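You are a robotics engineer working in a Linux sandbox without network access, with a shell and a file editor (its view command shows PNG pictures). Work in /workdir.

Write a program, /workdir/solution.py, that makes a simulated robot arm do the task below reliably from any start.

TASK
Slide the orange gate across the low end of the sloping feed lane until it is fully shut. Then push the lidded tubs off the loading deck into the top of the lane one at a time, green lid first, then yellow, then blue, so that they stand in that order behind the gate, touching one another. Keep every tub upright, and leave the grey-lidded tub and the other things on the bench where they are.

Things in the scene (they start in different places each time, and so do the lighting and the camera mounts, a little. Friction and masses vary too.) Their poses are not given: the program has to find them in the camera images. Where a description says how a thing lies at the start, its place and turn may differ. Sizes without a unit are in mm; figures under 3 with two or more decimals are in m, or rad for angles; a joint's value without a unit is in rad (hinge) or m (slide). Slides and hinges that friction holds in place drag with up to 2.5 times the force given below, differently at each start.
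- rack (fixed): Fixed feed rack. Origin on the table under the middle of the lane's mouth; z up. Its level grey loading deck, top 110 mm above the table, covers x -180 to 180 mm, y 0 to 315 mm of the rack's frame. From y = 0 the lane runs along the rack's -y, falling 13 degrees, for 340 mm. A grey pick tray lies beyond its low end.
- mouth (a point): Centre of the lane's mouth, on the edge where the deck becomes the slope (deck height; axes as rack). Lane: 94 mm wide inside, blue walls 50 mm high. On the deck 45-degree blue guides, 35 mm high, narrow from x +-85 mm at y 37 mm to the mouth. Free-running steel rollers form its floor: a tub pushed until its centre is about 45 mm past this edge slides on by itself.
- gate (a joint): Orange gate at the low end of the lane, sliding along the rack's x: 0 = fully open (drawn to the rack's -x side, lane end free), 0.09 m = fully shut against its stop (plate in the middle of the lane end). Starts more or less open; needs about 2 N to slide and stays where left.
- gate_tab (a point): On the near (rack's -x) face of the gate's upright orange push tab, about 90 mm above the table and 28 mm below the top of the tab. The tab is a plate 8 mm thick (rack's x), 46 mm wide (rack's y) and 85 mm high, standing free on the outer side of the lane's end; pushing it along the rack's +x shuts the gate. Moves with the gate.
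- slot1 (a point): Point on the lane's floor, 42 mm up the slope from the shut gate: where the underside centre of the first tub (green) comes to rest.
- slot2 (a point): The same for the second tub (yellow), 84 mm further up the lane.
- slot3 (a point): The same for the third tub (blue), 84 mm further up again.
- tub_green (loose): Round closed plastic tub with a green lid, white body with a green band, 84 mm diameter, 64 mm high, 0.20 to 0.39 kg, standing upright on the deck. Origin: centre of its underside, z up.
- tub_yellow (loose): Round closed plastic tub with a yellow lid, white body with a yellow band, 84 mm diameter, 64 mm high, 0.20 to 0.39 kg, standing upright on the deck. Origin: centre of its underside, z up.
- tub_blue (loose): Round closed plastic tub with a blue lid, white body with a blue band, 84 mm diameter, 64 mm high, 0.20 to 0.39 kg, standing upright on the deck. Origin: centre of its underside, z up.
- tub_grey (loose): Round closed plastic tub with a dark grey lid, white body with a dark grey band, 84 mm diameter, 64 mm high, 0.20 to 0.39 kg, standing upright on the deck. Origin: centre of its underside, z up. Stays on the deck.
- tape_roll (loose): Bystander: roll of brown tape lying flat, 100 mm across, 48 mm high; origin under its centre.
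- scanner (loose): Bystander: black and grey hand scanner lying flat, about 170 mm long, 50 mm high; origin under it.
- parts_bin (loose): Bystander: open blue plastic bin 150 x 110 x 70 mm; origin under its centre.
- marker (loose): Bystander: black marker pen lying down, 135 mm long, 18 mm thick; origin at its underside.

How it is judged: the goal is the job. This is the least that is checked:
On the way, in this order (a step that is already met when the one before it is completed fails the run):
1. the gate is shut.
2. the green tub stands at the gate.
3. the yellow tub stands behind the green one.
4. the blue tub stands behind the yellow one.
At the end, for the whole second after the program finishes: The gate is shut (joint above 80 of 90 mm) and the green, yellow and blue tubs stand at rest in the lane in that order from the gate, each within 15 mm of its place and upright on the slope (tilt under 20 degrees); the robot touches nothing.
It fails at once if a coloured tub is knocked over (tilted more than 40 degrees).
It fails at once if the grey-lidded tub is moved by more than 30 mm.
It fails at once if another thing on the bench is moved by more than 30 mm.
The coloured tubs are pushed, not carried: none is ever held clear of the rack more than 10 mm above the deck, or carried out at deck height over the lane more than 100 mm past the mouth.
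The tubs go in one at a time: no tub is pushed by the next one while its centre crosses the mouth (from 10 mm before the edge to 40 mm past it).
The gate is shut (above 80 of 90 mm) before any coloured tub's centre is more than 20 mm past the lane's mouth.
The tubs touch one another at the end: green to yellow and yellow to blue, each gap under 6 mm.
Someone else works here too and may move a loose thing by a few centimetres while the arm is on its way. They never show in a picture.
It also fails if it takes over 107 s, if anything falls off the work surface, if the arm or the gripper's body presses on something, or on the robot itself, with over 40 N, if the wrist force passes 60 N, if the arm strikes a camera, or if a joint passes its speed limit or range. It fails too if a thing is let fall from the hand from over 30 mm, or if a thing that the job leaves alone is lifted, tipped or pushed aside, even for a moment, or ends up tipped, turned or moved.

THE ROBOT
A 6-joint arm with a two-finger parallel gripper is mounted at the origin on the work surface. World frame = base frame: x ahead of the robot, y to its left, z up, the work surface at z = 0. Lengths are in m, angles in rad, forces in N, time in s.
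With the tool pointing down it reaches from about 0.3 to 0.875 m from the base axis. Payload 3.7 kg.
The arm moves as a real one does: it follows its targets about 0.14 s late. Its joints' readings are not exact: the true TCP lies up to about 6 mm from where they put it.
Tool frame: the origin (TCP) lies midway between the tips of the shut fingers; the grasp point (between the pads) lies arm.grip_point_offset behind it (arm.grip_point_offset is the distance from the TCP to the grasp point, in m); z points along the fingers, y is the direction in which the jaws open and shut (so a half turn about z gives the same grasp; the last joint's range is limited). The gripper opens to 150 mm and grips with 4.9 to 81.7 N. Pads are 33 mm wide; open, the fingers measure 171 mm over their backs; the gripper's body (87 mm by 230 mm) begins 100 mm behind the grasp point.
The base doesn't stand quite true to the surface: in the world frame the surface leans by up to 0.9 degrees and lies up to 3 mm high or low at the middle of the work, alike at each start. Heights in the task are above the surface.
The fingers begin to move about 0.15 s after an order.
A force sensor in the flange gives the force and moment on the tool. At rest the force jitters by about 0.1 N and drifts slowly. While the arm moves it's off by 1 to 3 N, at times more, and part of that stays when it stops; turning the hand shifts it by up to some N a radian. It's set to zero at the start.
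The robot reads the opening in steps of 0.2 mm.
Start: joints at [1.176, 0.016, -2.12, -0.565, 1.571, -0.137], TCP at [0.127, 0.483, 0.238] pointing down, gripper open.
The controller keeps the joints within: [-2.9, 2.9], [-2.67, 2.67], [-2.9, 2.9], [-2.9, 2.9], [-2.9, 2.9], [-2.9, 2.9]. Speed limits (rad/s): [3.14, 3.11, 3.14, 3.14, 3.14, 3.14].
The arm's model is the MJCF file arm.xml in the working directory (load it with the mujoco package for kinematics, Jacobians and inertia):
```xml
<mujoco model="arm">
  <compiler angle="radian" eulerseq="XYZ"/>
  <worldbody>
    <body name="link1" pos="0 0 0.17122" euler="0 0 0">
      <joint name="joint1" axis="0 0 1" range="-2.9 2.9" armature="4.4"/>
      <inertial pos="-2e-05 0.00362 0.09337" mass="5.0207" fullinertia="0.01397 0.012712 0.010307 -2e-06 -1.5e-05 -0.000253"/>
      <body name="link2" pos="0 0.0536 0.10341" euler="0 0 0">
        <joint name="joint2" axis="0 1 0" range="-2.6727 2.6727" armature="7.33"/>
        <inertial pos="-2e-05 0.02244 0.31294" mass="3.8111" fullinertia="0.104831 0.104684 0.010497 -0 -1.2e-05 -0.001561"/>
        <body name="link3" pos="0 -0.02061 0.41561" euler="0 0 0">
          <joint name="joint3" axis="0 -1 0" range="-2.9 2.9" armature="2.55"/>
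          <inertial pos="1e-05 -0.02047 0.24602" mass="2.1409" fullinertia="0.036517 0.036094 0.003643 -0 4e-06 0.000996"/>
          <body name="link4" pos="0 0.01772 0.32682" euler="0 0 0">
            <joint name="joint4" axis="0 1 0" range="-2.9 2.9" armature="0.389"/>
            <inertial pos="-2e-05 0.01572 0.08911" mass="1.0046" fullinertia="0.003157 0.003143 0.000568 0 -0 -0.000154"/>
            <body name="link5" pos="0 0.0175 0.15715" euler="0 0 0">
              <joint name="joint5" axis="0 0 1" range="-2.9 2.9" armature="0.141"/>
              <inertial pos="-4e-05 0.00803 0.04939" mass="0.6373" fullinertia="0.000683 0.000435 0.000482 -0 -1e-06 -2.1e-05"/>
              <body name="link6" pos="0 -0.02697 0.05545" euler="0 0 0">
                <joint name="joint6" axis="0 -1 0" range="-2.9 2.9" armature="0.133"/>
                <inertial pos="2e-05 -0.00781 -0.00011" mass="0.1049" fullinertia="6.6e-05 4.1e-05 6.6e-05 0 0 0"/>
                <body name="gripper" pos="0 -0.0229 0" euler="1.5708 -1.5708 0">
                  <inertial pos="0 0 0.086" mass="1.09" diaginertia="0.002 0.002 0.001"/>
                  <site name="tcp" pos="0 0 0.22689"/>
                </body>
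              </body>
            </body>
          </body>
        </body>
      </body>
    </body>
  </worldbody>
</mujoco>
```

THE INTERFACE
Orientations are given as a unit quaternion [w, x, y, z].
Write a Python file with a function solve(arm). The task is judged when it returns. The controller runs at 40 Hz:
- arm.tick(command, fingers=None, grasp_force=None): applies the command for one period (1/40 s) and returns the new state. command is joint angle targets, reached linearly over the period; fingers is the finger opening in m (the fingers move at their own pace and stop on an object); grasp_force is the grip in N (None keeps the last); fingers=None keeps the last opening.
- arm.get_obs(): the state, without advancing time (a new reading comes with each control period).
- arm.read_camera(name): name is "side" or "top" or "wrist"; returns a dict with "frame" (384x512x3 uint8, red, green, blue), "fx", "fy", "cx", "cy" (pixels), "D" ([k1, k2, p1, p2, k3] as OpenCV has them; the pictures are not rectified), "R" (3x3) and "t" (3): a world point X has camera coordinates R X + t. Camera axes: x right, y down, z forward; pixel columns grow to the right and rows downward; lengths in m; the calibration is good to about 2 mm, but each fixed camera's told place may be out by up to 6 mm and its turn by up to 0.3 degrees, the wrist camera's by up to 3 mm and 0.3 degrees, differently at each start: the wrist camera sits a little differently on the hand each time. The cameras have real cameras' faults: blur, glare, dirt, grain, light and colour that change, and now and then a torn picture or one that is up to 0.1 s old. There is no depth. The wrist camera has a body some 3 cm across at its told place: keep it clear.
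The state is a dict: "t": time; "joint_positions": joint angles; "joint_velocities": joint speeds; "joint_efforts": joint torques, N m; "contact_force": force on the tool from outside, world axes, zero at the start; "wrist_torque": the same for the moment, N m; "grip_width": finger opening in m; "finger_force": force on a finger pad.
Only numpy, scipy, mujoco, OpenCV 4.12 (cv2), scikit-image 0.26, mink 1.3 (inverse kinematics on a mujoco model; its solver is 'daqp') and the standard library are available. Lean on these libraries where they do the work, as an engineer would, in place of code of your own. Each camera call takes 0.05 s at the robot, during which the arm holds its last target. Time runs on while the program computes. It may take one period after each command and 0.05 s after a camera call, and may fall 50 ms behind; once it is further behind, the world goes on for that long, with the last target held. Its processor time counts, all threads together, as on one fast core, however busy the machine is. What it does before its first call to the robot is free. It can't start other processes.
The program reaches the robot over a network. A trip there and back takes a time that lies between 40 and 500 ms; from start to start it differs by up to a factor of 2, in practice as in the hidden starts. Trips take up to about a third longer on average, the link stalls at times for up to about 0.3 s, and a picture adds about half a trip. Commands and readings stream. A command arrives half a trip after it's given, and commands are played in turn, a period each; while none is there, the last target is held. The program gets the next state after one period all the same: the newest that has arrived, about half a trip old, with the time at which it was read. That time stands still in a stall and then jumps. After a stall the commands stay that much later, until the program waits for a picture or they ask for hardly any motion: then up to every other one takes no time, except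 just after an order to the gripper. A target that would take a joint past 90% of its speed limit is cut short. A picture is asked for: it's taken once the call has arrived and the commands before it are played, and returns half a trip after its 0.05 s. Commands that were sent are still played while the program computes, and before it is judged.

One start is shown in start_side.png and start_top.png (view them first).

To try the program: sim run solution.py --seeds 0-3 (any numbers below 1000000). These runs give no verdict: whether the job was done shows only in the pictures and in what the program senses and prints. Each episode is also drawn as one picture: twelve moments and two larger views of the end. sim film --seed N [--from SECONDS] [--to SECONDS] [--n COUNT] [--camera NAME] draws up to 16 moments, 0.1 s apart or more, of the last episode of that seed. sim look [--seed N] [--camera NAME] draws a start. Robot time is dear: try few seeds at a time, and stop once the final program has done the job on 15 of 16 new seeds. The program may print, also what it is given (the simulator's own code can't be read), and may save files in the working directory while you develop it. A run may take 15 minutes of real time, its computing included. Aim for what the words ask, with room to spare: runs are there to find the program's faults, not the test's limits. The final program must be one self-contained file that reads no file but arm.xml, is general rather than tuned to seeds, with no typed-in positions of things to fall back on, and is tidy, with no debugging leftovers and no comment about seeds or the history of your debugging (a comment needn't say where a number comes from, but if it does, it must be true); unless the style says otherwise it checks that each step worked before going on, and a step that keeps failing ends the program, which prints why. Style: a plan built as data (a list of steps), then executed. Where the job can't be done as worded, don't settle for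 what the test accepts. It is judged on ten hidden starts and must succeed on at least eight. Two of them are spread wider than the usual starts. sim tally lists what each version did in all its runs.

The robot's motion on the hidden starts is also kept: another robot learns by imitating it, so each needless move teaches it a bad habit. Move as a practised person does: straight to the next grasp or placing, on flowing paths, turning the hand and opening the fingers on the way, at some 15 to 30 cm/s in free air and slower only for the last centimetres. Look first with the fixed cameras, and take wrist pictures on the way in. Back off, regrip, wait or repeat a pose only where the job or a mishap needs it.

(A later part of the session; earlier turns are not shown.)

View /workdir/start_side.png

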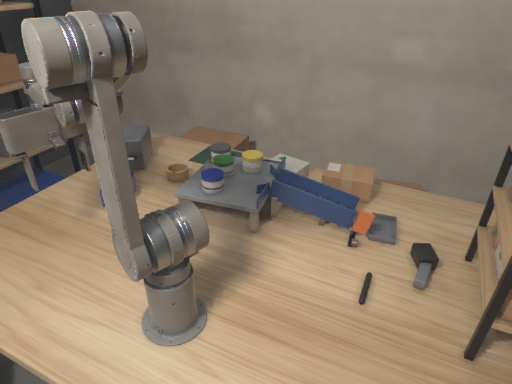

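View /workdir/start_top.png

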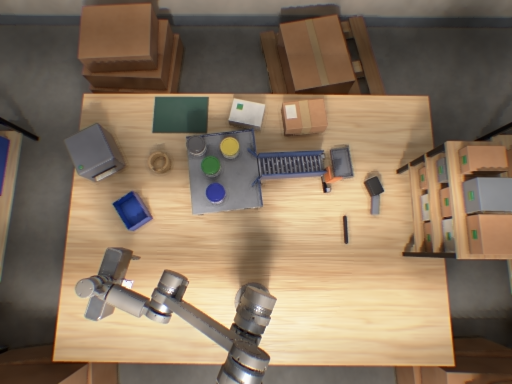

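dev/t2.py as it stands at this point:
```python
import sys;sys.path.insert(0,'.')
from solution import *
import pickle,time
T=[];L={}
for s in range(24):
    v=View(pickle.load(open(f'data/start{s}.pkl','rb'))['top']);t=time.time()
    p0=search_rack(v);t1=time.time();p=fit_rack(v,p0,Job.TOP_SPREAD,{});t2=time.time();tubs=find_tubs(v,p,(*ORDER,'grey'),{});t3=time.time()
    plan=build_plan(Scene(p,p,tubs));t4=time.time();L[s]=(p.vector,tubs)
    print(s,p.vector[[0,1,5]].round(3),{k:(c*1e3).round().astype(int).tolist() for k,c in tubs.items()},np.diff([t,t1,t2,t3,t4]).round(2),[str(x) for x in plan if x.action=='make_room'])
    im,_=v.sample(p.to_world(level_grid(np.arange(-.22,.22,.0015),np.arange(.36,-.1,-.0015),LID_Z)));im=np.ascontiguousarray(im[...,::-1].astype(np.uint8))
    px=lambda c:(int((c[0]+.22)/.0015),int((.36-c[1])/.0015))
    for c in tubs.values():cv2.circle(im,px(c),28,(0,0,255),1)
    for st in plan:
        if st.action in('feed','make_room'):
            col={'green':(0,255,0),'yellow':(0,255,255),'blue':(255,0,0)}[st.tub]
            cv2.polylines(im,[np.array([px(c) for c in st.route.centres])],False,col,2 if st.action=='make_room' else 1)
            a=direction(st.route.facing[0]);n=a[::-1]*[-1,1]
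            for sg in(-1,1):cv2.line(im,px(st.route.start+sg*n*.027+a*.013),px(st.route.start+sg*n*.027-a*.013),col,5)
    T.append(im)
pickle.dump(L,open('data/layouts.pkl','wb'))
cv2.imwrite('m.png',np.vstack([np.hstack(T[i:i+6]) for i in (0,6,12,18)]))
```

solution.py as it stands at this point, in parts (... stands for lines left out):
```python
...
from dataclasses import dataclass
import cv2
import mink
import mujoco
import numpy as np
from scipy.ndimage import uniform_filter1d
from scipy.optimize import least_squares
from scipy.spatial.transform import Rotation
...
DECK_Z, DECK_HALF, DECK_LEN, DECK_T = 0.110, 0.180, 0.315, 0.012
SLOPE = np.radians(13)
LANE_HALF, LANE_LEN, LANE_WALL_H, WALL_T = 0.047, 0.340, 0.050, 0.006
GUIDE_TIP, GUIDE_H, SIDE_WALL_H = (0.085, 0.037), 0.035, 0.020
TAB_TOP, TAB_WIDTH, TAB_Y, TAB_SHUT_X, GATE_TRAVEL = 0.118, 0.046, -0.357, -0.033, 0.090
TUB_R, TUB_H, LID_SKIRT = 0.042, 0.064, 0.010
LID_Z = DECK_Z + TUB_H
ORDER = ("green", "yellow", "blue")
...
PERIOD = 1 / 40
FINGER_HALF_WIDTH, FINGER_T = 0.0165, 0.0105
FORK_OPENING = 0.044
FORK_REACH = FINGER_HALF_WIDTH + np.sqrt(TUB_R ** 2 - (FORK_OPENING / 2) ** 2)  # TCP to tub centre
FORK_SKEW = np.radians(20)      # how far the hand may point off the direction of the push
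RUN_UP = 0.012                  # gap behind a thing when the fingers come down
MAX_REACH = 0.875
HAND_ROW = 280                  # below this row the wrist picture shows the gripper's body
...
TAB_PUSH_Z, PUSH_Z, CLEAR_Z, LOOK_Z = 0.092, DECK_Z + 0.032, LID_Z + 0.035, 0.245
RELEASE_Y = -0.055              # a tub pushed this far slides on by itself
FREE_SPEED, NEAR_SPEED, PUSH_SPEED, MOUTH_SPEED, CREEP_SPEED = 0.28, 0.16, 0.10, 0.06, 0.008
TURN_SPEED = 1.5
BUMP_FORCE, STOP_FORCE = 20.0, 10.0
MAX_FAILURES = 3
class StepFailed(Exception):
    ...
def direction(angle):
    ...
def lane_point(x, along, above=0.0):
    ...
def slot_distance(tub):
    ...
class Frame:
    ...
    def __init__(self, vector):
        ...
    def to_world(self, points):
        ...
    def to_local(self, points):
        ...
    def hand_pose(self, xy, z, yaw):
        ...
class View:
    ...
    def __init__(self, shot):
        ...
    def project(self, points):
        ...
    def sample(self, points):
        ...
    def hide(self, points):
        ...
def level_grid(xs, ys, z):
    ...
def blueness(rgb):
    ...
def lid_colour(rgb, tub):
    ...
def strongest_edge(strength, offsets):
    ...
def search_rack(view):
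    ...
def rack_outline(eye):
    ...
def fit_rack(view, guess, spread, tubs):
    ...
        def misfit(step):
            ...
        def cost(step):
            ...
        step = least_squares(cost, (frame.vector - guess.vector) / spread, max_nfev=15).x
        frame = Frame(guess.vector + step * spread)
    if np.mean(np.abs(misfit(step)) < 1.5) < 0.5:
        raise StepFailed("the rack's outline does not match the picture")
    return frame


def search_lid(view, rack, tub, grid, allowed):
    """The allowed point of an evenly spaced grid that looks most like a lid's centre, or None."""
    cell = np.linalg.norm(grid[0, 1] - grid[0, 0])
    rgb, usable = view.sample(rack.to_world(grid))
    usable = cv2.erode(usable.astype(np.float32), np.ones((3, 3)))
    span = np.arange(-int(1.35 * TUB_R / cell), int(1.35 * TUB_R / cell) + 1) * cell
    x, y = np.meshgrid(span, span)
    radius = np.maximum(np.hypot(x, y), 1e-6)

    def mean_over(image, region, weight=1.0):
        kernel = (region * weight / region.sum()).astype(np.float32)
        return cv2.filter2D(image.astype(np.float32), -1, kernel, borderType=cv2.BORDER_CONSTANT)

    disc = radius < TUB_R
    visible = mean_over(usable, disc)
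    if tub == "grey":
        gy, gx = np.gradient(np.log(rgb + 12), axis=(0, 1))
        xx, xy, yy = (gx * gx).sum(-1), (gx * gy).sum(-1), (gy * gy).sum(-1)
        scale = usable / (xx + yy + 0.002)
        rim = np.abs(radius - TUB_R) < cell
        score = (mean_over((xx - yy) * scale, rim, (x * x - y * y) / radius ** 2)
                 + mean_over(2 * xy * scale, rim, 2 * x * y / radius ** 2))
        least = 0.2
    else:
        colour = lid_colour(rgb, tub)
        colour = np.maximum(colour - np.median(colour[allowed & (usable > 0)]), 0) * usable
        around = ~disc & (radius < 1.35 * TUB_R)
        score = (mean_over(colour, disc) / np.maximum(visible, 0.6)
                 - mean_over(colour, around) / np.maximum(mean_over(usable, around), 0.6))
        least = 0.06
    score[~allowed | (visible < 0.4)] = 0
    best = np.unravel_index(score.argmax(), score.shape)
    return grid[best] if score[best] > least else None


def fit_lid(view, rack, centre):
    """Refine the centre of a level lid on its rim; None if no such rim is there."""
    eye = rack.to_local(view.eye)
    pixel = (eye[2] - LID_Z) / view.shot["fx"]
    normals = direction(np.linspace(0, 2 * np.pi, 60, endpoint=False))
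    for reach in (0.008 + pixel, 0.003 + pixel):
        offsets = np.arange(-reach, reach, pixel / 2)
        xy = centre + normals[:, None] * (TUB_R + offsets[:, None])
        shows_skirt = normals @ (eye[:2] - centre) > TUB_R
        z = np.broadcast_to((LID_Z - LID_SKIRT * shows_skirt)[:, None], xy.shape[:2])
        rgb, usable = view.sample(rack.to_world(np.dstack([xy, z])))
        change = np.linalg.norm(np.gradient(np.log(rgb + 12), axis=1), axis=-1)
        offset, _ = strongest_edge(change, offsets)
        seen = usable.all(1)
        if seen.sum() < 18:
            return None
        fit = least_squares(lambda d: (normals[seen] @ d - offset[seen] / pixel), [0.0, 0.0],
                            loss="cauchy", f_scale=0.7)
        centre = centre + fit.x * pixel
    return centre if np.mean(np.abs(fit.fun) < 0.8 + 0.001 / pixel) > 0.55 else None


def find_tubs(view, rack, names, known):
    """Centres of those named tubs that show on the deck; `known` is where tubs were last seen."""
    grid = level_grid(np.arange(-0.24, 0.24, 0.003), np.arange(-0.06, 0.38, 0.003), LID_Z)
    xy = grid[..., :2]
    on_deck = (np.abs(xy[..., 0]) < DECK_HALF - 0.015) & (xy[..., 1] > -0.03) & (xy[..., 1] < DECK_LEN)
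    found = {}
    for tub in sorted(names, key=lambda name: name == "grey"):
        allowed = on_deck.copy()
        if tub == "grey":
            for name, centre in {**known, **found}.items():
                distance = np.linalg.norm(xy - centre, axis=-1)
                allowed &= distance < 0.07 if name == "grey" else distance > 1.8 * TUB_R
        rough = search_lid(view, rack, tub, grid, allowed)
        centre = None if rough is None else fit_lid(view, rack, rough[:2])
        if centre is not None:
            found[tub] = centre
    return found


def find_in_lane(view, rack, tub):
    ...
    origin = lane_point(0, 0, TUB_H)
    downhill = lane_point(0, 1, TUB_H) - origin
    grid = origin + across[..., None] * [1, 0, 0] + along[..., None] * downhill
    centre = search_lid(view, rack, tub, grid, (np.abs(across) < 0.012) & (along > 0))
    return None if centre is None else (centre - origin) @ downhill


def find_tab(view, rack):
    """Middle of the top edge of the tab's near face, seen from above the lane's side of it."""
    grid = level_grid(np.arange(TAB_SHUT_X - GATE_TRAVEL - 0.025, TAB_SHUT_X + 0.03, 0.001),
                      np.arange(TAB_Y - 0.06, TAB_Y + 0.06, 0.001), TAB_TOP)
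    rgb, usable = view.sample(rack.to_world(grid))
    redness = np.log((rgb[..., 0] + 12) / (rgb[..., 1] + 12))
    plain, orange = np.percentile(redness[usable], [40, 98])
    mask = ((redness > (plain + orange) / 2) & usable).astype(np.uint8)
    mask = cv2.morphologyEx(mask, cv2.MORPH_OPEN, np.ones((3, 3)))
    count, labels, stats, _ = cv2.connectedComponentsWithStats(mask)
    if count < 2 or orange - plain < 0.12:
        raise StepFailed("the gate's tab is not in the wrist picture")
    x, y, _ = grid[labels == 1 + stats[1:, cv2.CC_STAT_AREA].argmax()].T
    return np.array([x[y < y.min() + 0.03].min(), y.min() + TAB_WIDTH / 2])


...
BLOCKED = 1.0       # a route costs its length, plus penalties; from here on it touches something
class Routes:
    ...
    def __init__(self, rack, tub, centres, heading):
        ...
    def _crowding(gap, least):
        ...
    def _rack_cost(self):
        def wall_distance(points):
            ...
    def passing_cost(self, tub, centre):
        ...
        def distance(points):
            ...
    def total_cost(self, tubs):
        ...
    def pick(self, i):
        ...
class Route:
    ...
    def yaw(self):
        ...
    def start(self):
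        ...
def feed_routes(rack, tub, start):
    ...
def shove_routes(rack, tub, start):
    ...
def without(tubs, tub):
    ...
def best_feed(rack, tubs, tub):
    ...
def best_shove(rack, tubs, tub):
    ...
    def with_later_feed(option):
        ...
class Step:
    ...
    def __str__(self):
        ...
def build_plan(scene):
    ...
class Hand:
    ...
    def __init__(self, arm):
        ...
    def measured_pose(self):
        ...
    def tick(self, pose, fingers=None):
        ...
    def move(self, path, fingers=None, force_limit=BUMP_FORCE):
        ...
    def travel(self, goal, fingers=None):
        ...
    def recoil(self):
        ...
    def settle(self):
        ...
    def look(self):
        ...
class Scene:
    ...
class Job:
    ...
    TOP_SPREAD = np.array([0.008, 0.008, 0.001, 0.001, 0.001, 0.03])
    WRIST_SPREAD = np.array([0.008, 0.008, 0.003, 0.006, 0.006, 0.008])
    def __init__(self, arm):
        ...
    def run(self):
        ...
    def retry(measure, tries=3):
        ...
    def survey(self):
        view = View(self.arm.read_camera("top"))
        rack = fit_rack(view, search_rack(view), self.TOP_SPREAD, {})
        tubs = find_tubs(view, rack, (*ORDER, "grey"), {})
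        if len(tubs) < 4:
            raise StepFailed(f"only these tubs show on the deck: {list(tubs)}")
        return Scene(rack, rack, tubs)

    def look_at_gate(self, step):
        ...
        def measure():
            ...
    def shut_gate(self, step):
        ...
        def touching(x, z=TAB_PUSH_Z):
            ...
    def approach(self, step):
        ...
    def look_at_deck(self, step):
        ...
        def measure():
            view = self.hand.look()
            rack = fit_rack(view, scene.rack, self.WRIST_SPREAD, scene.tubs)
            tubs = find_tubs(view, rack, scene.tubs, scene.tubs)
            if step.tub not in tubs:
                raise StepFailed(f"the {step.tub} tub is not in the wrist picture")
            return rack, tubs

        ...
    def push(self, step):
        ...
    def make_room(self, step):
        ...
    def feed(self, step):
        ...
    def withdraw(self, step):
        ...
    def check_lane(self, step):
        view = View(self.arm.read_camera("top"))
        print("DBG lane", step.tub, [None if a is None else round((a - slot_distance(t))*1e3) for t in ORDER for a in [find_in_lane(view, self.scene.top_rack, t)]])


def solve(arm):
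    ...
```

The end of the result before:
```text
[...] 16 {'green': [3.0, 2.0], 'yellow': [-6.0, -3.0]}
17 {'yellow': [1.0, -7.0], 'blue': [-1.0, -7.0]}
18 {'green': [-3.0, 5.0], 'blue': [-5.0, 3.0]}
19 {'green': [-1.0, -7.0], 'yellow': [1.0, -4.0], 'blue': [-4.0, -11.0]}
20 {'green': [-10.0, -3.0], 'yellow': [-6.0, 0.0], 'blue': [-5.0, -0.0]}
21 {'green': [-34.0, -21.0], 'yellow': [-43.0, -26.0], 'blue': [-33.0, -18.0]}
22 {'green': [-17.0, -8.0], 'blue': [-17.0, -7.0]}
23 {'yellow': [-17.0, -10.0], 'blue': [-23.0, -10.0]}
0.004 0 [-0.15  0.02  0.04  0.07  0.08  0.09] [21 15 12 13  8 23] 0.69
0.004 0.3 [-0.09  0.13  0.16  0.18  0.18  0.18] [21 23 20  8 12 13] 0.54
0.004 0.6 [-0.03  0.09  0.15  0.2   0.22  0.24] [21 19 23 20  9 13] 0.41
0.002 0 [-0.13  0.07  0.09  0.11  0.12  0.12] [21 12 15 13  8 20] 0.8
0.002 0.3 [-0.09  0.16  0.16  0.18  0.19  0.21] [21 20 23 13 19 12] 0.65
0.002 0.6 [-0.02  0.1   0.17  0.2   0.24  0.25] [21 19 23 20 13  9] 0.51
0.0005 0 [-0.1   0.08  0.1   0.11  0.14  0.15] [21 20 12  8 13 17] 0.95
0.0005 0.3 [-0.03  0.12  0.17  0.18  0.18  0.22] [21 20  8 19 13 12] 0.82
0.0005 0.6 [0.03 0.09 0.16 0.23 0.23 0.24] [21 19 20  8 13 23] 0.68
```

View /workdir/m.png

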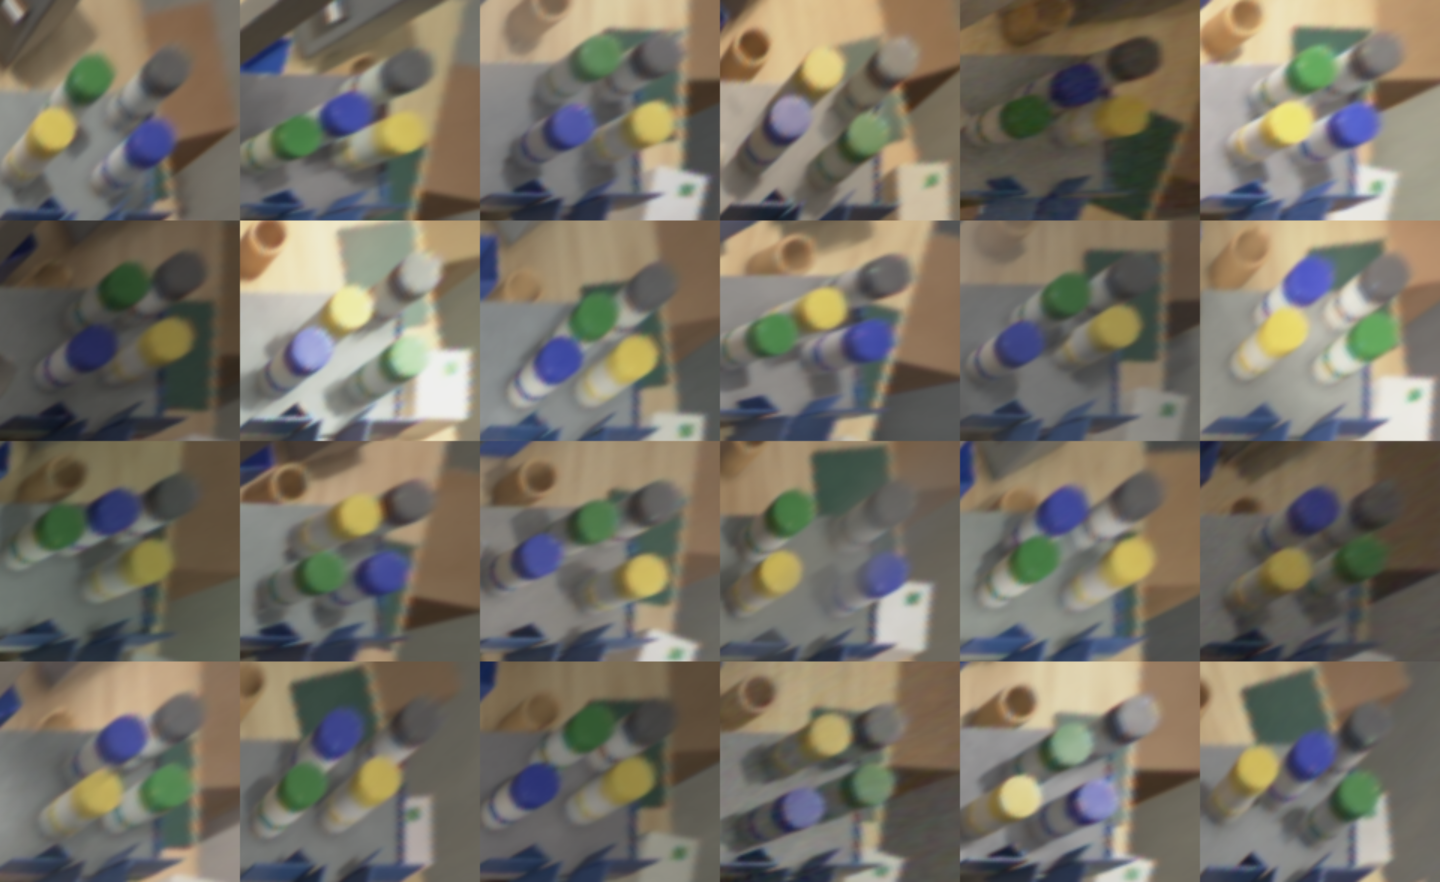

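```bash
cd /workdir; python - <<'E'
s=open('solution.py').read()
a=s.index('def search_lid(');b=s.index('def fit_lid(')
s=s[:a]+'''CELL = 0.003
DECK_GRID = level_grid(np.arange(-0.24, 0.24, CELL), np.arange(-0.06, 0.38, CELL), LID_Z)
DECK_XY = DECK_GRID[..., :2]
ON_DECK = (np.abs(DECK_XY[..., 0]) < DECK_HALF - 0.01) & (DECK_XY[..., 1] > -0.03) & (DECK_XY[..., 1] < DECK_LEN)


def lid_scores(view, rack, tub, grid, allowed):
    """How much each grid point looks like this lid's centre: by colour, or for grey by its rim."""
    rgb, usable = view.sample(rack.to_world(grid))
    usable = cv2.erode(usable.astype(np.float32), np.ones((3, 3)))
    span = np.arange(-19, 20) * CELL
    x, y = np.meshgrid(span, span)
    radius = np.maximum(np.hypot(x, y), 1e-6)

    def mean_over(image, region, weight=1.0):
        kernel = (region * weight / region.sum()).astype(np.float32)
        return cv2.filter2D(image.astype(np.float32), -1, kernel, borderType=cv2.BORDER_CONSTANT)

    disc = radius < TUB_R
    visible = mean_over(usable, disc)
    allowed = allowed & (visible > 0.4)
    if not (allowed & (usable > 0)).any():
        return np.zeros(allowed.shape)
    if tub == "grey":
        gy, gx = np.gradient(np.log(rgb + 12), axis=(0, 1))
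        xx, xy, yy = (gx * gx).sum(-1), (gx * gy).sum(-1), (gy * gy).sum(-1)
        scale = usable / (xx + yy + 0.002)
        rim = np.abs(radius - TUB_R) < CELL
        score = (mean_over((xx - yy) * scale, rim, (x * x - y * y) / radius ** 2)
                 + mean_over(2 * xy * scale, rim, 2 * x * y / radius ** 2)
                 - 0.4 * mean_over((xx + yy) * scale, radius < 0.75 * TUB_R))
    else:
        colour = lid_colour(rgb, tub)
        colour = np.maximum(colour - np.median(colour[allowed & (usable > 0)]), 0) * usable
        around = ~disc & (radius < span[-1])
        score = (mean_over(colour, disc) / np.maximum(visible, 0.6)
                 - mean_over(colour, around) / np.maximum(mean_over(usable, around), 0.6))
    return score * allowed


def best_point(scores, points, least=0.06):
    best = np.unravel_index(scores.argmax(), scores.shape)
    return points[best] if scores[best] > least else None


def search_coloured(view, rack, tub):
    return best_point(lid_scores(view, rack, tub, DECK_GRID, ON_DECK), DECK_XY)


def grey_scores(view, rack, tubs, shift=(0, 0)):
    free = ON_DECK.copy()
    for centre in without(tubs, "grey").values():
        free &= np.linalg.norm(DECK_XY - centre, axis=-1) > 1.8 * TUB_R
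    return lid_scores(view, rack, "grey", DECK_GRID + [*shift, 0], free)


'''+s[b:]
a=s.index('def find_tubs(');b=s.index('def find_tab(')
s=s[:a]+'''def find_coloured(view, rack, names):
    """Centres of those of the named coloured tubs that show on the deck."""
    rough = {tub: search_coloured(view, rack, tub) for tub in names if tub in ORDER}
    fitted = {tub: fit_lid(view, rack, centre) for tub, centre in rough.items() if centre is not None}
    return {tub: centre for tub, centre in fitted.items() if centre is not None}


def find_grey(top, side, rack, tubs):
    """Centre of the grey tub. From above a tub's shadow can pass for it, so both views vote."""
    scores = grey_scores(top, rack, tubs)
    from_side = {tub: search_coloured(side, rack, tub) for tub in tubs}
    shifts = [centre - tubs[tub] for tub, centre in from_side.items() if centre is not None]
    if shifts:
        scores = scores + cv2.dilate(grey_scores(side, rack, tubs, np.median(shifts, 0)), np.ones((5, 5)))
    rough = best_point(scores, DECK_XY, 0.35)
    if rough is None:
        raise StepFailed("the grey tub is not in the pictures")
    fitted = fit_lid(top, rack, rough)
    return rough if fitted is None else fitted


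def follow_grey(view, rack, tubs):
    """Centre of the grey tub in a wrist picture; where it was, unless it plainly shows elsewhere."""
    distance = np.linalg.norm(DECK_XY - tubs["grey"], axis=-1)
    scores = grey_scores(view, rack, tubs) * (distance < 0.07) * np.where(distance < 0.01, 1.3, 1.0)
    rough = best_point(scores, DECK_XY, 0.35)
    fitted = None if rough is None else fit_lid(view, rack, rough)
    return tubs["grey"] if fitted is None else fitted


def find_in_lane(view, rack, tub):
    """How far down the lane from the mouth a tub stands, or None."""
    across, along = np.meshgrid(np.arange(-0.06, 0.061, CELL), np.arange(-0.06, LANE_LEN + 0.06, CELL))
    origin = lane_point(0, 0, TUB_H)
    grid = origin + across[..., None] * [1, 0, 0] + along[..., None] * (lane_point(0, 1, TUB_H) - origin)
    return best_point(lid_scores(view, rack, tub, grid, (np.abs(across) < 0.012) & (along > 0)), along)


'''+s[b:]
s=s.replace('''        view = View(self.arm.read_camera("top"))
        rack = fit_rack(view, search_rack(view), self.TOP_SPREAD, {})
        tubs = find_tubs(view, rack, (*ORDER, "grey"), {})
        if len(tubs) < 4:
            raise StepFailed(f"only these tubs show on the deck: {list(tubs)}")
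''','''        top, side = View(self.arm.read_camera("top")), View(self.arm.read_camera("side"))
        rack = fit_rack(top, search_rack(top), self.TOP_SPREAD, {})
        tubs = find_coloured(top, rack, ORDER)
        if len(tubs) < len(ORDER):
            raise StepFailed(f"only these coloured tubs show on the deck: {list(tubs)}")
        tubs["grey"] = find_grey(top, side, rack, tubs)
''')
s=s.replace('''tubs = find_tubs(view, rack, scene.tubs, scene.tubs)
''','''tubs = find_coloured(view, rack, scene.tubs)
            tubs["grey"] = follow_grey(view, rack, {**scene.tubs, **tubs})
''')
open('solution.py','w').write(s)
s=open('dev/t2.py').read()
s=s.replace("tubs=find_tubs(v,p,(*ORDER,'grey'),{})","tubs=find_coloured(v,p,ORDER);tubs['grey']=find_grey(v,View(pickle.load(open(f'data/start{s}.pkl','rb'))['side']),p,tubs)")
open('dev/t2.py','w').write(s)
E
OMP_NUM_THREADS=1 python dev/t2.py
```

View /workdir/m.png

```text
0 [ 0.561  0.104 -0.187] {'green': [-36, 245], 'yellow': [-116, 136], 'blue': [91, 116], 'grey': [125, 265]} [0.25 0.05 0.2  0.04] []
1 [0.557 0.162 0.226] {'green': [-110, 128], 'yellow': [105, 137], 'blue': [-5, 175], 'grey': [120, 264]} [0.28 0.06 0.21 0.04] []
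2 [ 0.544 -0.006  0.033] {'green': [-2, 263], 'yellow': [109, 129], 'blue': [-55, 122], 'grey': [125, 268]} [0.31 0.06 0.19 0.32] ['make room blue']
3 [ 0.506  0.009 -0.238] {'green': [62, 113], 'yellow': [-26, 249], 'blue': [-92, 150], 'grey': [126, 269]} [0.34 0.06 0.2  0.04] []
4 [0.531 0.096 0.373] {'green': [-95, 149], 'yellow': [104, 151], 'blue': [10, 212], 'grey': [129, 264]} [0.22 0.06 0.2  0.04] []
5 [ 0.59  -0.02   0.033] {'green': [-8, 240], 'yellow': [-58, 133], 'blue': [78, 130], 'grey': [123, 269]} [0.25 0.06 0.21 0.3 ] ['make room yellow']
6 [0.505 0.076 0.039] {'green': [11, 247], 'yellow': [93, 138], 'blue': [-55, 124], 'grey': [122, 270]} [0.24 0.06 0.21 0.35] ['make room blue']
7 [ 0.502 -0.063 -0.168] {'green': [111, 107], 'yellow': [-13, 202], 'blue': [-91, 119], 'grey': [126, 271]} [0.24 0.06 0.22 0.04] []
8 [ 0.534  0.04  -0.127] {'green': [6, 207], 'yellow': [84, 120], 'blue': [-67, 119], 'grey': [125, 268]} [0.25 0.06 0.23 0.29] ['make room yellow']
9 [0.605 0.08  0.273] {'green': [-110, 147], 'yellow': [-7, 200], 'blue': [93, 135], 'grey': [125, 265]} [0.27 0.12 0.23 0.04] []
10 [ 0.53  -0.009  0.018] {'green': [-15, 228], 'yellow': [84, 164], 'blue': [-110, 131], 'grey': [121, 269]} [0.26 0.06 0.22 0.04] []
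11 [ 0.524 -0.014 -0.128] {'green': [104, 149], 'yellow': [-77, 158], 'blue': [-26, 261], 'grey': [129, 267]} [0.28 0.06 0.22 0.04] []
12 [0.604 0.077 0.12 ] {'green': [-103, 208], 'yellow': [75, 135], 'blue': [9, 237], 'grey': [127, 267]} [0.25 0.08 0.24 0.04] []
13 [0.598 0.106 0.229] {'green': [-55, 122], 'yellow': [19, 239], 'blue': [76, 122], 'grey': [127, 266]} [0.25 0.07 0.26 0.26] ['make room blue']
14 [0.538 0.012 0.139] {'green': [1, 229], 'yellow': [101, 118], 'blue': [-113, 158], 'grey': [131, 267]} [0.28 0.06 0.21 0.04] []
15 [ 0.54  -0.064 -0.098] {'green': [-83, 252], 'yellow': [-109, 127], 'blue': [107, 129], 'grey': [126, 271]} [0.27 0.06 0.23 0.04] []
16 [0.57  0.096 0.013] {'green': [-90, 144], 'yellow': [98, 136], 'blue': [-33, 242], 'grey': [120, 268]} [0.26 0.06 0.22 0.04] []
17 [0.585 0.058 0.045] {'green': [89, 155], 'yellow': [-63, 130], 'blue': [-5, 251], 'grey': [125, 262]} [0.25 0.06 0.23 0.33] ['make room yellow']
18 [ 0.539  0.086 -0.001] {'green': [102, 125], 'yellow': [-38, 116], 'blue': [13, 225], 'grey': [126, 267]} [0.23 0.06 0.19 0.25] ['make room yellow']
19 [ 0.589 -0.055 -0.239] {'green': [-111, 140], 'yellow': [39, 150], 'blue': [-39, 245], 'grey': [122, 271]} [0.24 0.06 0.2  0.04] []
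20 [ 0.537 -0.012 -0.014] {'green': [-8, 253], 'yellow': [72, 147], 'blue': [-119, 136], 'grey': [120, 267]} [0.24 0.06 0.2  0.04] []
21 [0.595 0.009 0.109] {'green': [97, 154], 'yellow': [8, 251], 'blue': [-49, 101], 'grey': [124, 272]} [0.24 0.06 0.21 0.27] ['make room blue']
22 [0.589 0.024 0.063] {'green': [-11, 213], 'yellow': [-116, 110], 'blue': [41, 104], 'grey': [127, 273]} [0.23 0.08 0.21 0.3 ] ['make room blue']
23 [ 0.566 -0.063 -0.301] {'green': [98, 124], 'yellow': [-108, 177], 'blue': [9, 206], 'grey': [127, 267]} [0.22 0.04 0.25 0.04] []
```

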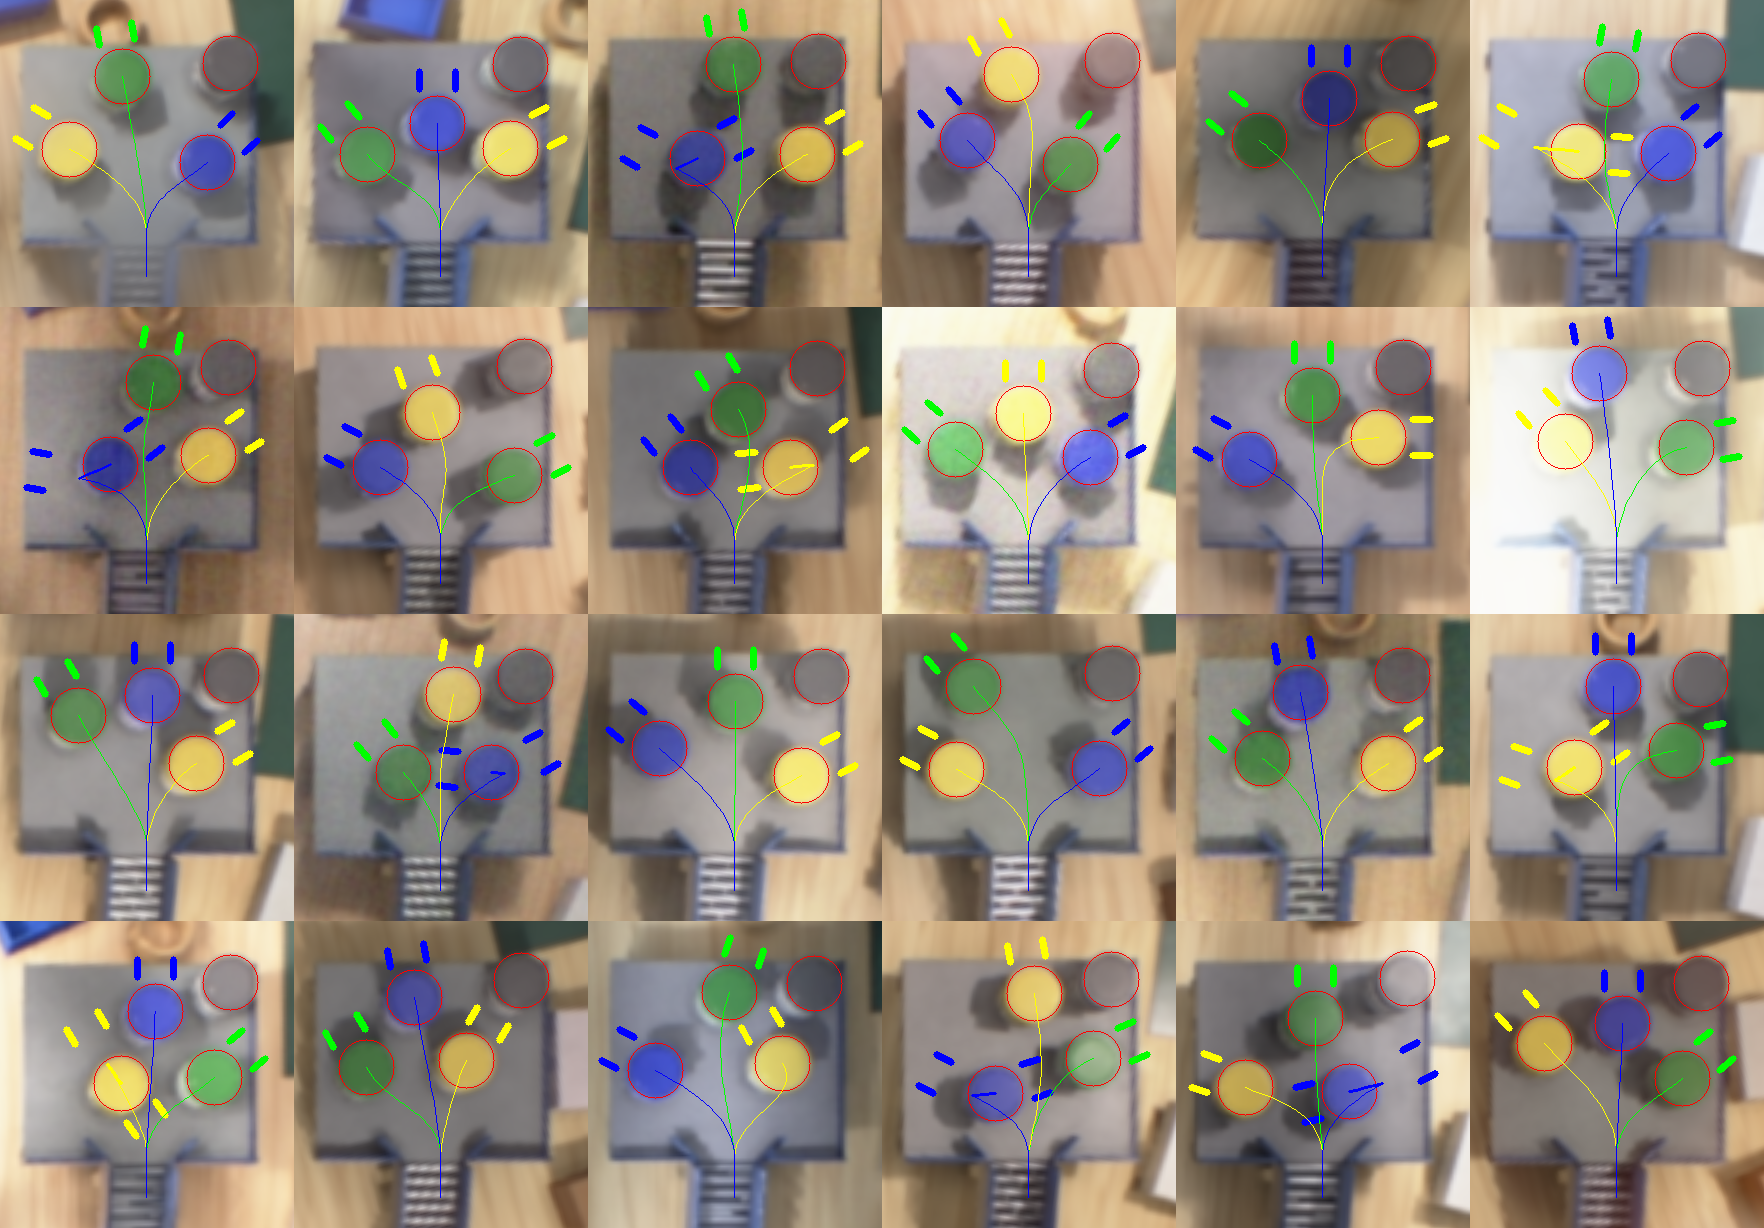

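```bash
cd /workdir; cat > dev/tail.py <<'E'

_solve = solve
class _Log:
    def __init__(s, arm): s.arm=arm; s.ticks=[]; s.shots=[]; s.grip_point_offset=arm.grip_point_offset
    def get_obs(s): return s.arm.get_obs()
    def tick(s,q,fingers=None,grasp_force=None):
        o=s.arm.tick(q,fingers,grasp_force); s.ticks.append((np.array(q),o)); return o
    def read_camera(s,n):
        c=s.arm.read_camera(n); j=s.job
        s.shots.append(dict(name=n,shot=c,tick=len(s.ticks),obs=s.arm.get_obs(),pose=j.hand.pose.copy(),rack=None if j.scene is None else j.scene.rack.vector.copy(),top_rack=None if j.scene is None else j.scene.top_rack.vector.copy(),tubs=None if j.scene is None else dict(j.scene.tubs)))
        return c
def solve(arm):
    import pickle,hashlib
    L=_Log(arm); init=Job.__init__
    def ini(self,a): init(self,a); L.job=self
    Job.__init__=ini
    try: _solve(L)
    finally:
        Job.__init__=init
        h=hashlib.md5(L.shots[0]['shot']['frame'].tobytes()).hexdigest()[:6]
        pickle.dump((L.ticks,L.shots),open(f'data/r_{h}.pkl','wb')); print('LOG',h)
E
cat > dev/run.sh <<'E'
cd /workdir; cat solution.py dev/tail.py > dev/logged.py; sim run dev/logged.py --seeds $1 | tee dev/out.txt
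python - <<'P'
import re,os
s=None
for l in open('dev/out.txt'):
    m=re.match(r'seed (\d+):',l)
    if m:s=m[1]
    m=re.search(r'LOG (\w+)',l)
    if m: os.replace(f'data/r_{m[1]}.pkl',f'data/run{s}.pkl')
P
E
cat > dev/plot.py <<'E'
import sys,pickle,numpy as np,mujoco,cv2
sys.path.insert(0,'.')
from solution import Frame
m=mujoco.MjModel.from_xml_path('arm.xml');d=mujoco.MjData(m)
def fk(q): d.qpos[:]=q;mujoco.mj_kinematics(m,d);return d.site_xpos[0].copy()
def load(s):
    T,S=pickle.load(open(f'data/run{s}.pkl','rb'))
    return np.array([o['t'] for q,o in T]),np.array([fk(q) for q,o in T]),np.array([fk(o['joint_positions']) for q,o in T]),np.array([o['contact_force'] for q,o in T]),S
if __name__=='__main__':
  rows=[]
  for s in sys.argv[1:]:
    t,c,p,f,S=load(s);im=np.full((260,1600,3),255,np.uint8);X=lambda t:t*1600/45
    def line(y,col): cv2.polylines(im,[np.c_[X(t),y].astype(np.int32)],False,col)
    for k in range(0,260,50):cv2.line(im,(0,k),(1600,k),(225,225,225))
    for k in range(0,45,5):cv2.putText(im,str(k),(int(X(k)),255),0,.4,(0,0,0))
    for i,col in enumerate([(0,0,255),(0,160,0),(255,0,0)]):line(100-f[:,i]*5,col)
    v=np.linalg.norm(p[4:]-p[:-4],axis=1)/np.maximum(t[4:]-t[:-4],.02);line(250-np.r_[0,0,v,0,0]*300,(0,0,0))
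    for x in S:cv2.line(im,(int(X(x['obs']['t'])),150),(int(X(x['obs']['t'])),260),(255,0,255))
    cv2.putText(im,f'{s}: force 10N/div, speed 0.167/div',(5,15),0,.5,(0,0,0));rows.append(im)
  cv2.imwrite('m.png',np.vstack(rows))
E
bash dev/run.sh 0; python dev/plot.py 0
```

View /workdir/m.png

```text
seed 0: ran (32.94 s, 0.17 s of it while the program computed)
  peaks (forces smoothed over 0.04 s; joint_speed as a share of its limit): {'wrist_N': 38.06, 'joint_speed': 0.4}
  printed:
    plan: look at gate, shut gate, approach green, look at deck green, feed green, approach yellow, check lane green, look at deck yellow, feed yellow, approach blue, check lane yellow, look at deck blue, feed blue, withdraw, check lane blue
    DBG reached -0.032119279287951004 [-0.12  -0.358]
    DBG 11.8 [ 5.488e-01  1.058e-01 -4.100e-03  3.200e-03  3.000e-04 -1.894e-01] {'green': (array([-28., 246.]), array([8. , 0.6])), 'yellow': (array([-107.,  135.]), array([ 8.6, -1.6])), 'grey': (array([129., 266.]), array([3.5, 1.4]))}
    DBG lane green [-25, 68, None]
    DBG 18.9 [ 0.5516  0.1037 -0.0038  0.0038  0.0022 -0.1908] {'yellow': (array([-116.,  135.]), array([-8.3,  0.2])), 'blue': (array([-156.,  308.]), array([-247. ,  191.3])), 'grey': (array([129., 266.]), array([0., 0.]))}
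    DBG lane yellow [-25, -19, 263]
    DBG 25.5 [ 0.5576  0.1028 -0.0054  0.0022  0.0034 -0.1871] {'blue': (array([ 92., 117.]), array([ 248.2, -190.5])), 'grey': (array([129., 266.]), array([0., 0.]))}
    DBG lane blue [-25, -19, -19]
    done: the gate is shut and the tubs stand in the lane
    LOG cb286f
seed 0 drawn, picture: /workdir/pics/film_26_0.png
1 run
```

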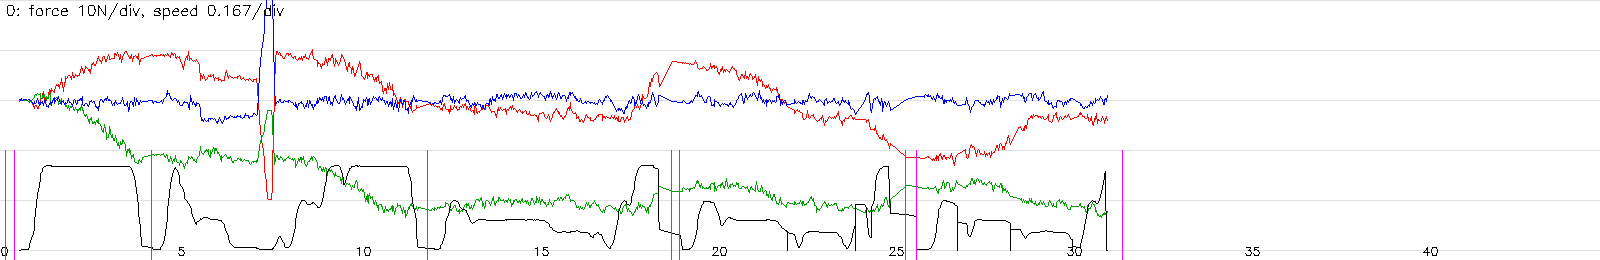

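View /workdir/pics/film_26_0.png

```bash
cd /workdir; cat > dev/shots.py <<'E'
import sys,pickle,numpy as np,cv2
sys.path.insert(0,'.')
import solution as S
from solution import *
def wview(x):
    class A:
        def read_camera(s,n):return x['shot']
    h=Hand.__new__(Hand);h.arm=A();h.pose=x['pose'];h.state=x['obs'];h.settle=lambda:None
    return h.look()
def draw(x,k=1.5):
    v=wview(x);im=cv2.resize(x['shot']['frame'][:300,:,::-1]*(.6+.4*v.usable[:300,:,None]),None,fx=k,fy=k,interpolation=cv2.INTER_CUBIC).clip(0,255).astype(np.uint8)
    def dots(P,col):
        for u in v.project(P):cv2.circle(im,tuple(((u+.5)*k*16-8).astype(int)),14,col,-1,cv2.LINE_AA,4)
    try:
        r=fit_rack(v,Frame(x['rack']),Job.WRIST_SPREAD,x['tubs'])
        dots(r.to_world(rack_outline(r.to_local(v.eye))[0]),(0,0,255))
        tubs=find_coloured(v,r,x['tubs']);tubs['grey']=follow_grey(v,r,{**x['tubs'],**tubs})
        for c in tubs.values():dots(r.to_world(np.c_[c+TUB_R*direction(np.arange(0,6.28,.2)),np.full(32,LID_Z)]),(255,0,255))
    except StepFailed as e: cv2.putText(im,str(e),(5,20),0,.6,(0,0,255))
    return im
if __name__=='__main__':
    T=[draw(x) for s in sys.argv[1:] for x in pickle.load(open(f'data/run{s}.pkl','rb'))[1] if x['name']=='wrist']
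    T+=[T[0]*0]*(len(T)%2)
    cv2.imwrite('m2.png',np.vstack([np.hstack(T[i:i+2]) for i in range(0,len(T),2)]))
E
python dev/shots.py 0; python - <<'E'
import sys;sys.path.insert(0,'dev')
from plot import *
np.set_printoptions(precision=1,suppress=True)
t,c,p,f,S=load(0)
for i in np.flatnonzero((t>6.8)&(t<7.8)):print(round(t[i],3),c[i]*1e3,p[i]*1e3,f[i])
E
```

View /workdir/m2.png

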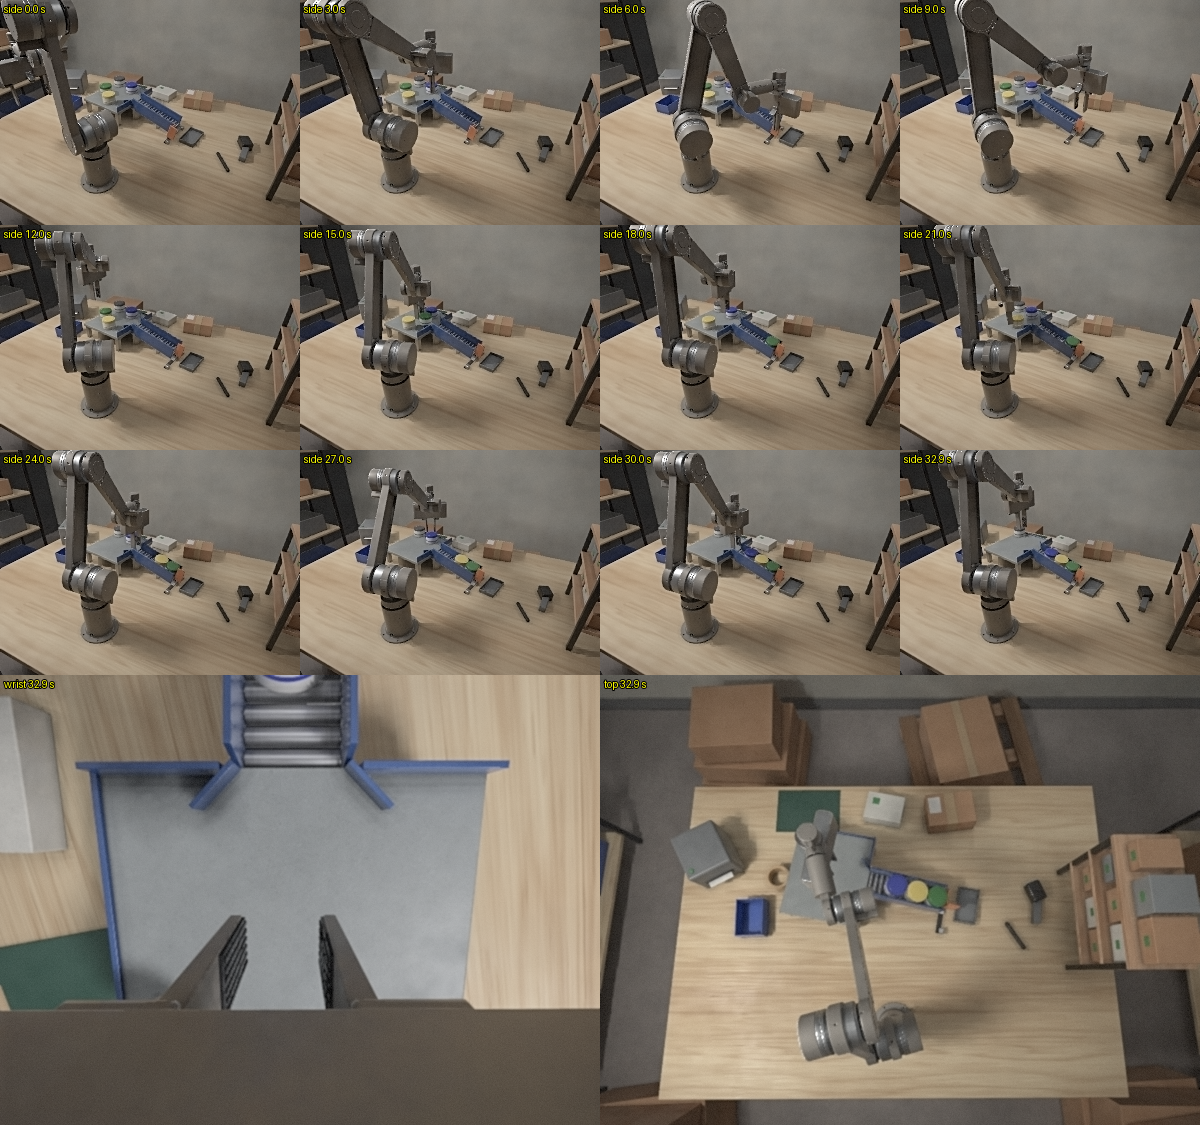

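```text
6.808 [ 435.8 -237.2   87. ] [ 433.3 -236.9   87.1] [  4.2 -12.2  -3.7]
6.85 [ 436.  -237.2   87. ] [ 433.6 -236.9   87.1] [  4.6 -12.   -3.5]
6.875 [ 436.2 -237.2   87. ] [ 433.8 -237.    87.1] [  4.1 -12.   -3.5]
6.9 [ 436.4 -237.3   87. ] [ 434.1 -237.    87.1] [  3.9 -12.2  -2.7]
6.917 [ 436.6 -237.3   87. ] [ 434.2 -237.    87.1] [  3.9 -12.   -3.2]
6.942 [ 436.8 -237.3   87. ] [ 434.4 -237.1   87.1] [  4.1 -12.   -3.2]
6.975 [ 437.  -237.4   87. ] [ 434.7 -237.1   87.1] [  4.1 -12.1  -3.1]
7.0 [ 437.2 -237.4   87. ] [ 434.9 -237.2   87.1] [  3.9 -12.   -3.4]
7.025 [ 437.4 -237.5   87. ] [ 435.1 -237.2   87.1] [  4.2 -12.7  -3.8]
7.05 [ 437.6 -237.5   87. ] [ 435.3 -237.2   87.1] [  4.1 -13.   -3.3]
7.067 [ 437.8 -237.5   87. ] [ 435.5 -237.3   87.1] [  3.9 -12.7  -3.4]
7.092 [ 438.  -237.6   87. ] [ 435.6 -237.3   87.1] [  3.7 -12.3  -3.3]
7.133 [ 438.2 -237.6   87. ] [ 436.  -237.4   87.1] [  3.8 -12.4  -3. ]
7.142 [ 438.4 -237.6   87. ] [ 436.1 -237.4   87.1] [  4.1 -12.4  -2.7]
7.167 [ 438.6 -237.7   87. ] [ 436.3 -237.4   87.1] [  4.2 -12.4  -2.6]
7.2 [ 438.8 -237.7   87. ] [ 436.5 -237.5   87.1] [  4.3 -12.2  -3.1]
7.225 [ 438.9 -237.8   87. ] [ 436.7 -237.5   87.1] [  4.3 -12.5  -3.1]
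7.25 [ 439.1 -237.8   87. ] [ 436.9 -237.6   87.1] [  2.4 -12.3  -2.8]
7.275 [ 439.3 -237.8   87. ] [ 436.9 -237.6   87. ] [ -0.7 -11.    1.6]
7.3 [ 439.5 -237.9   87. ] [ 437.  -237.6   86.9] [-3.2 -9.7  5.1]
7.308 [ 439.5 -237.9   87. ] [ 437.  -237.6   86.9] [-3.9 -9.4  5.8]
7.333 [ 439.5 -237.9   87. ] [ 437.  -237.6   86.9] [-6.  -8.5  7.6]
7.367 [ 439.4 -237.8   87. ] [ 437.  -237.6   86.9] [-8.  -7.5  9.8]
7.4 [ 439.1 -237.8   87. ] [ 437.  -237.7   86.9] [-10.2  -6.9  12.3]
7.425 [ 438.8 -237.7   87. ] [ 437.1 -237.7   86.9] [-12.2  -5.8  13.8]
7.45 [ 438.2 -237.6   87. ] [ 437.1 -237.7   86.8] [-13.8  -5.2  16.2]
7.483 [ 437.4 -237.5   87. ] [ 437.1 -237.7   86.8] [-16.3  -3.8  18.9]
7.5 [ 436.4 -237.3   87. ] [ 437.1 -237.7   86.8] [-17.7  -3.4  20.5]
7.525 [ 435.3 -237.1   87. ] [ 437.1 -237.7   86.8] [-19.2  -2.4  22. ]
7.533 [ 434.  -236.8   87. ] [ 437.1 -237.7   86.8] [-19.5  -2.2  22.4]
7.558 [ 432.7 -236.6   87. ] [ 437.1 -237.7   86.8] [-19.9  -2.1  23. ]
7.6 [ 431.5 -236.3   87. ] [ 437.1 -237.7   86.8] [-19.9  -2.2  23.2]
7.625 [ 430.3 -236.1   87. ] [ 437.1 -237.7   86.8] [-19.9  -2.   22.8]
7.65 [ 429.4 -235.9   87. ] [ 437.1 -237.7   86.8] [-17.5  -3.8  23.5]
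7.675 [ 428.6 -235.8   87. ] [ 437.1 -237.7   86.8] [-13.4  -5.7  20.2]
7.7 [ 428.  -235.7   87. ] [ 437.  -237.6   86.9] [-6.7 -8.1 12.5]
7.725 [ 427.6 -235.6   87. ] [ 436.9 -237.6   87. ] [  1.9 -13.    2.6]
7.75 [ 427.3 -235.5   87. ] [ 436.8 -237.2   87.1] [  8.3 -11.9  -1.1]
7.775 [ 427.2 -235.5   87. ] [ 436.8 -236.7   87.2] [  9.6 -11.   -0.5]
```

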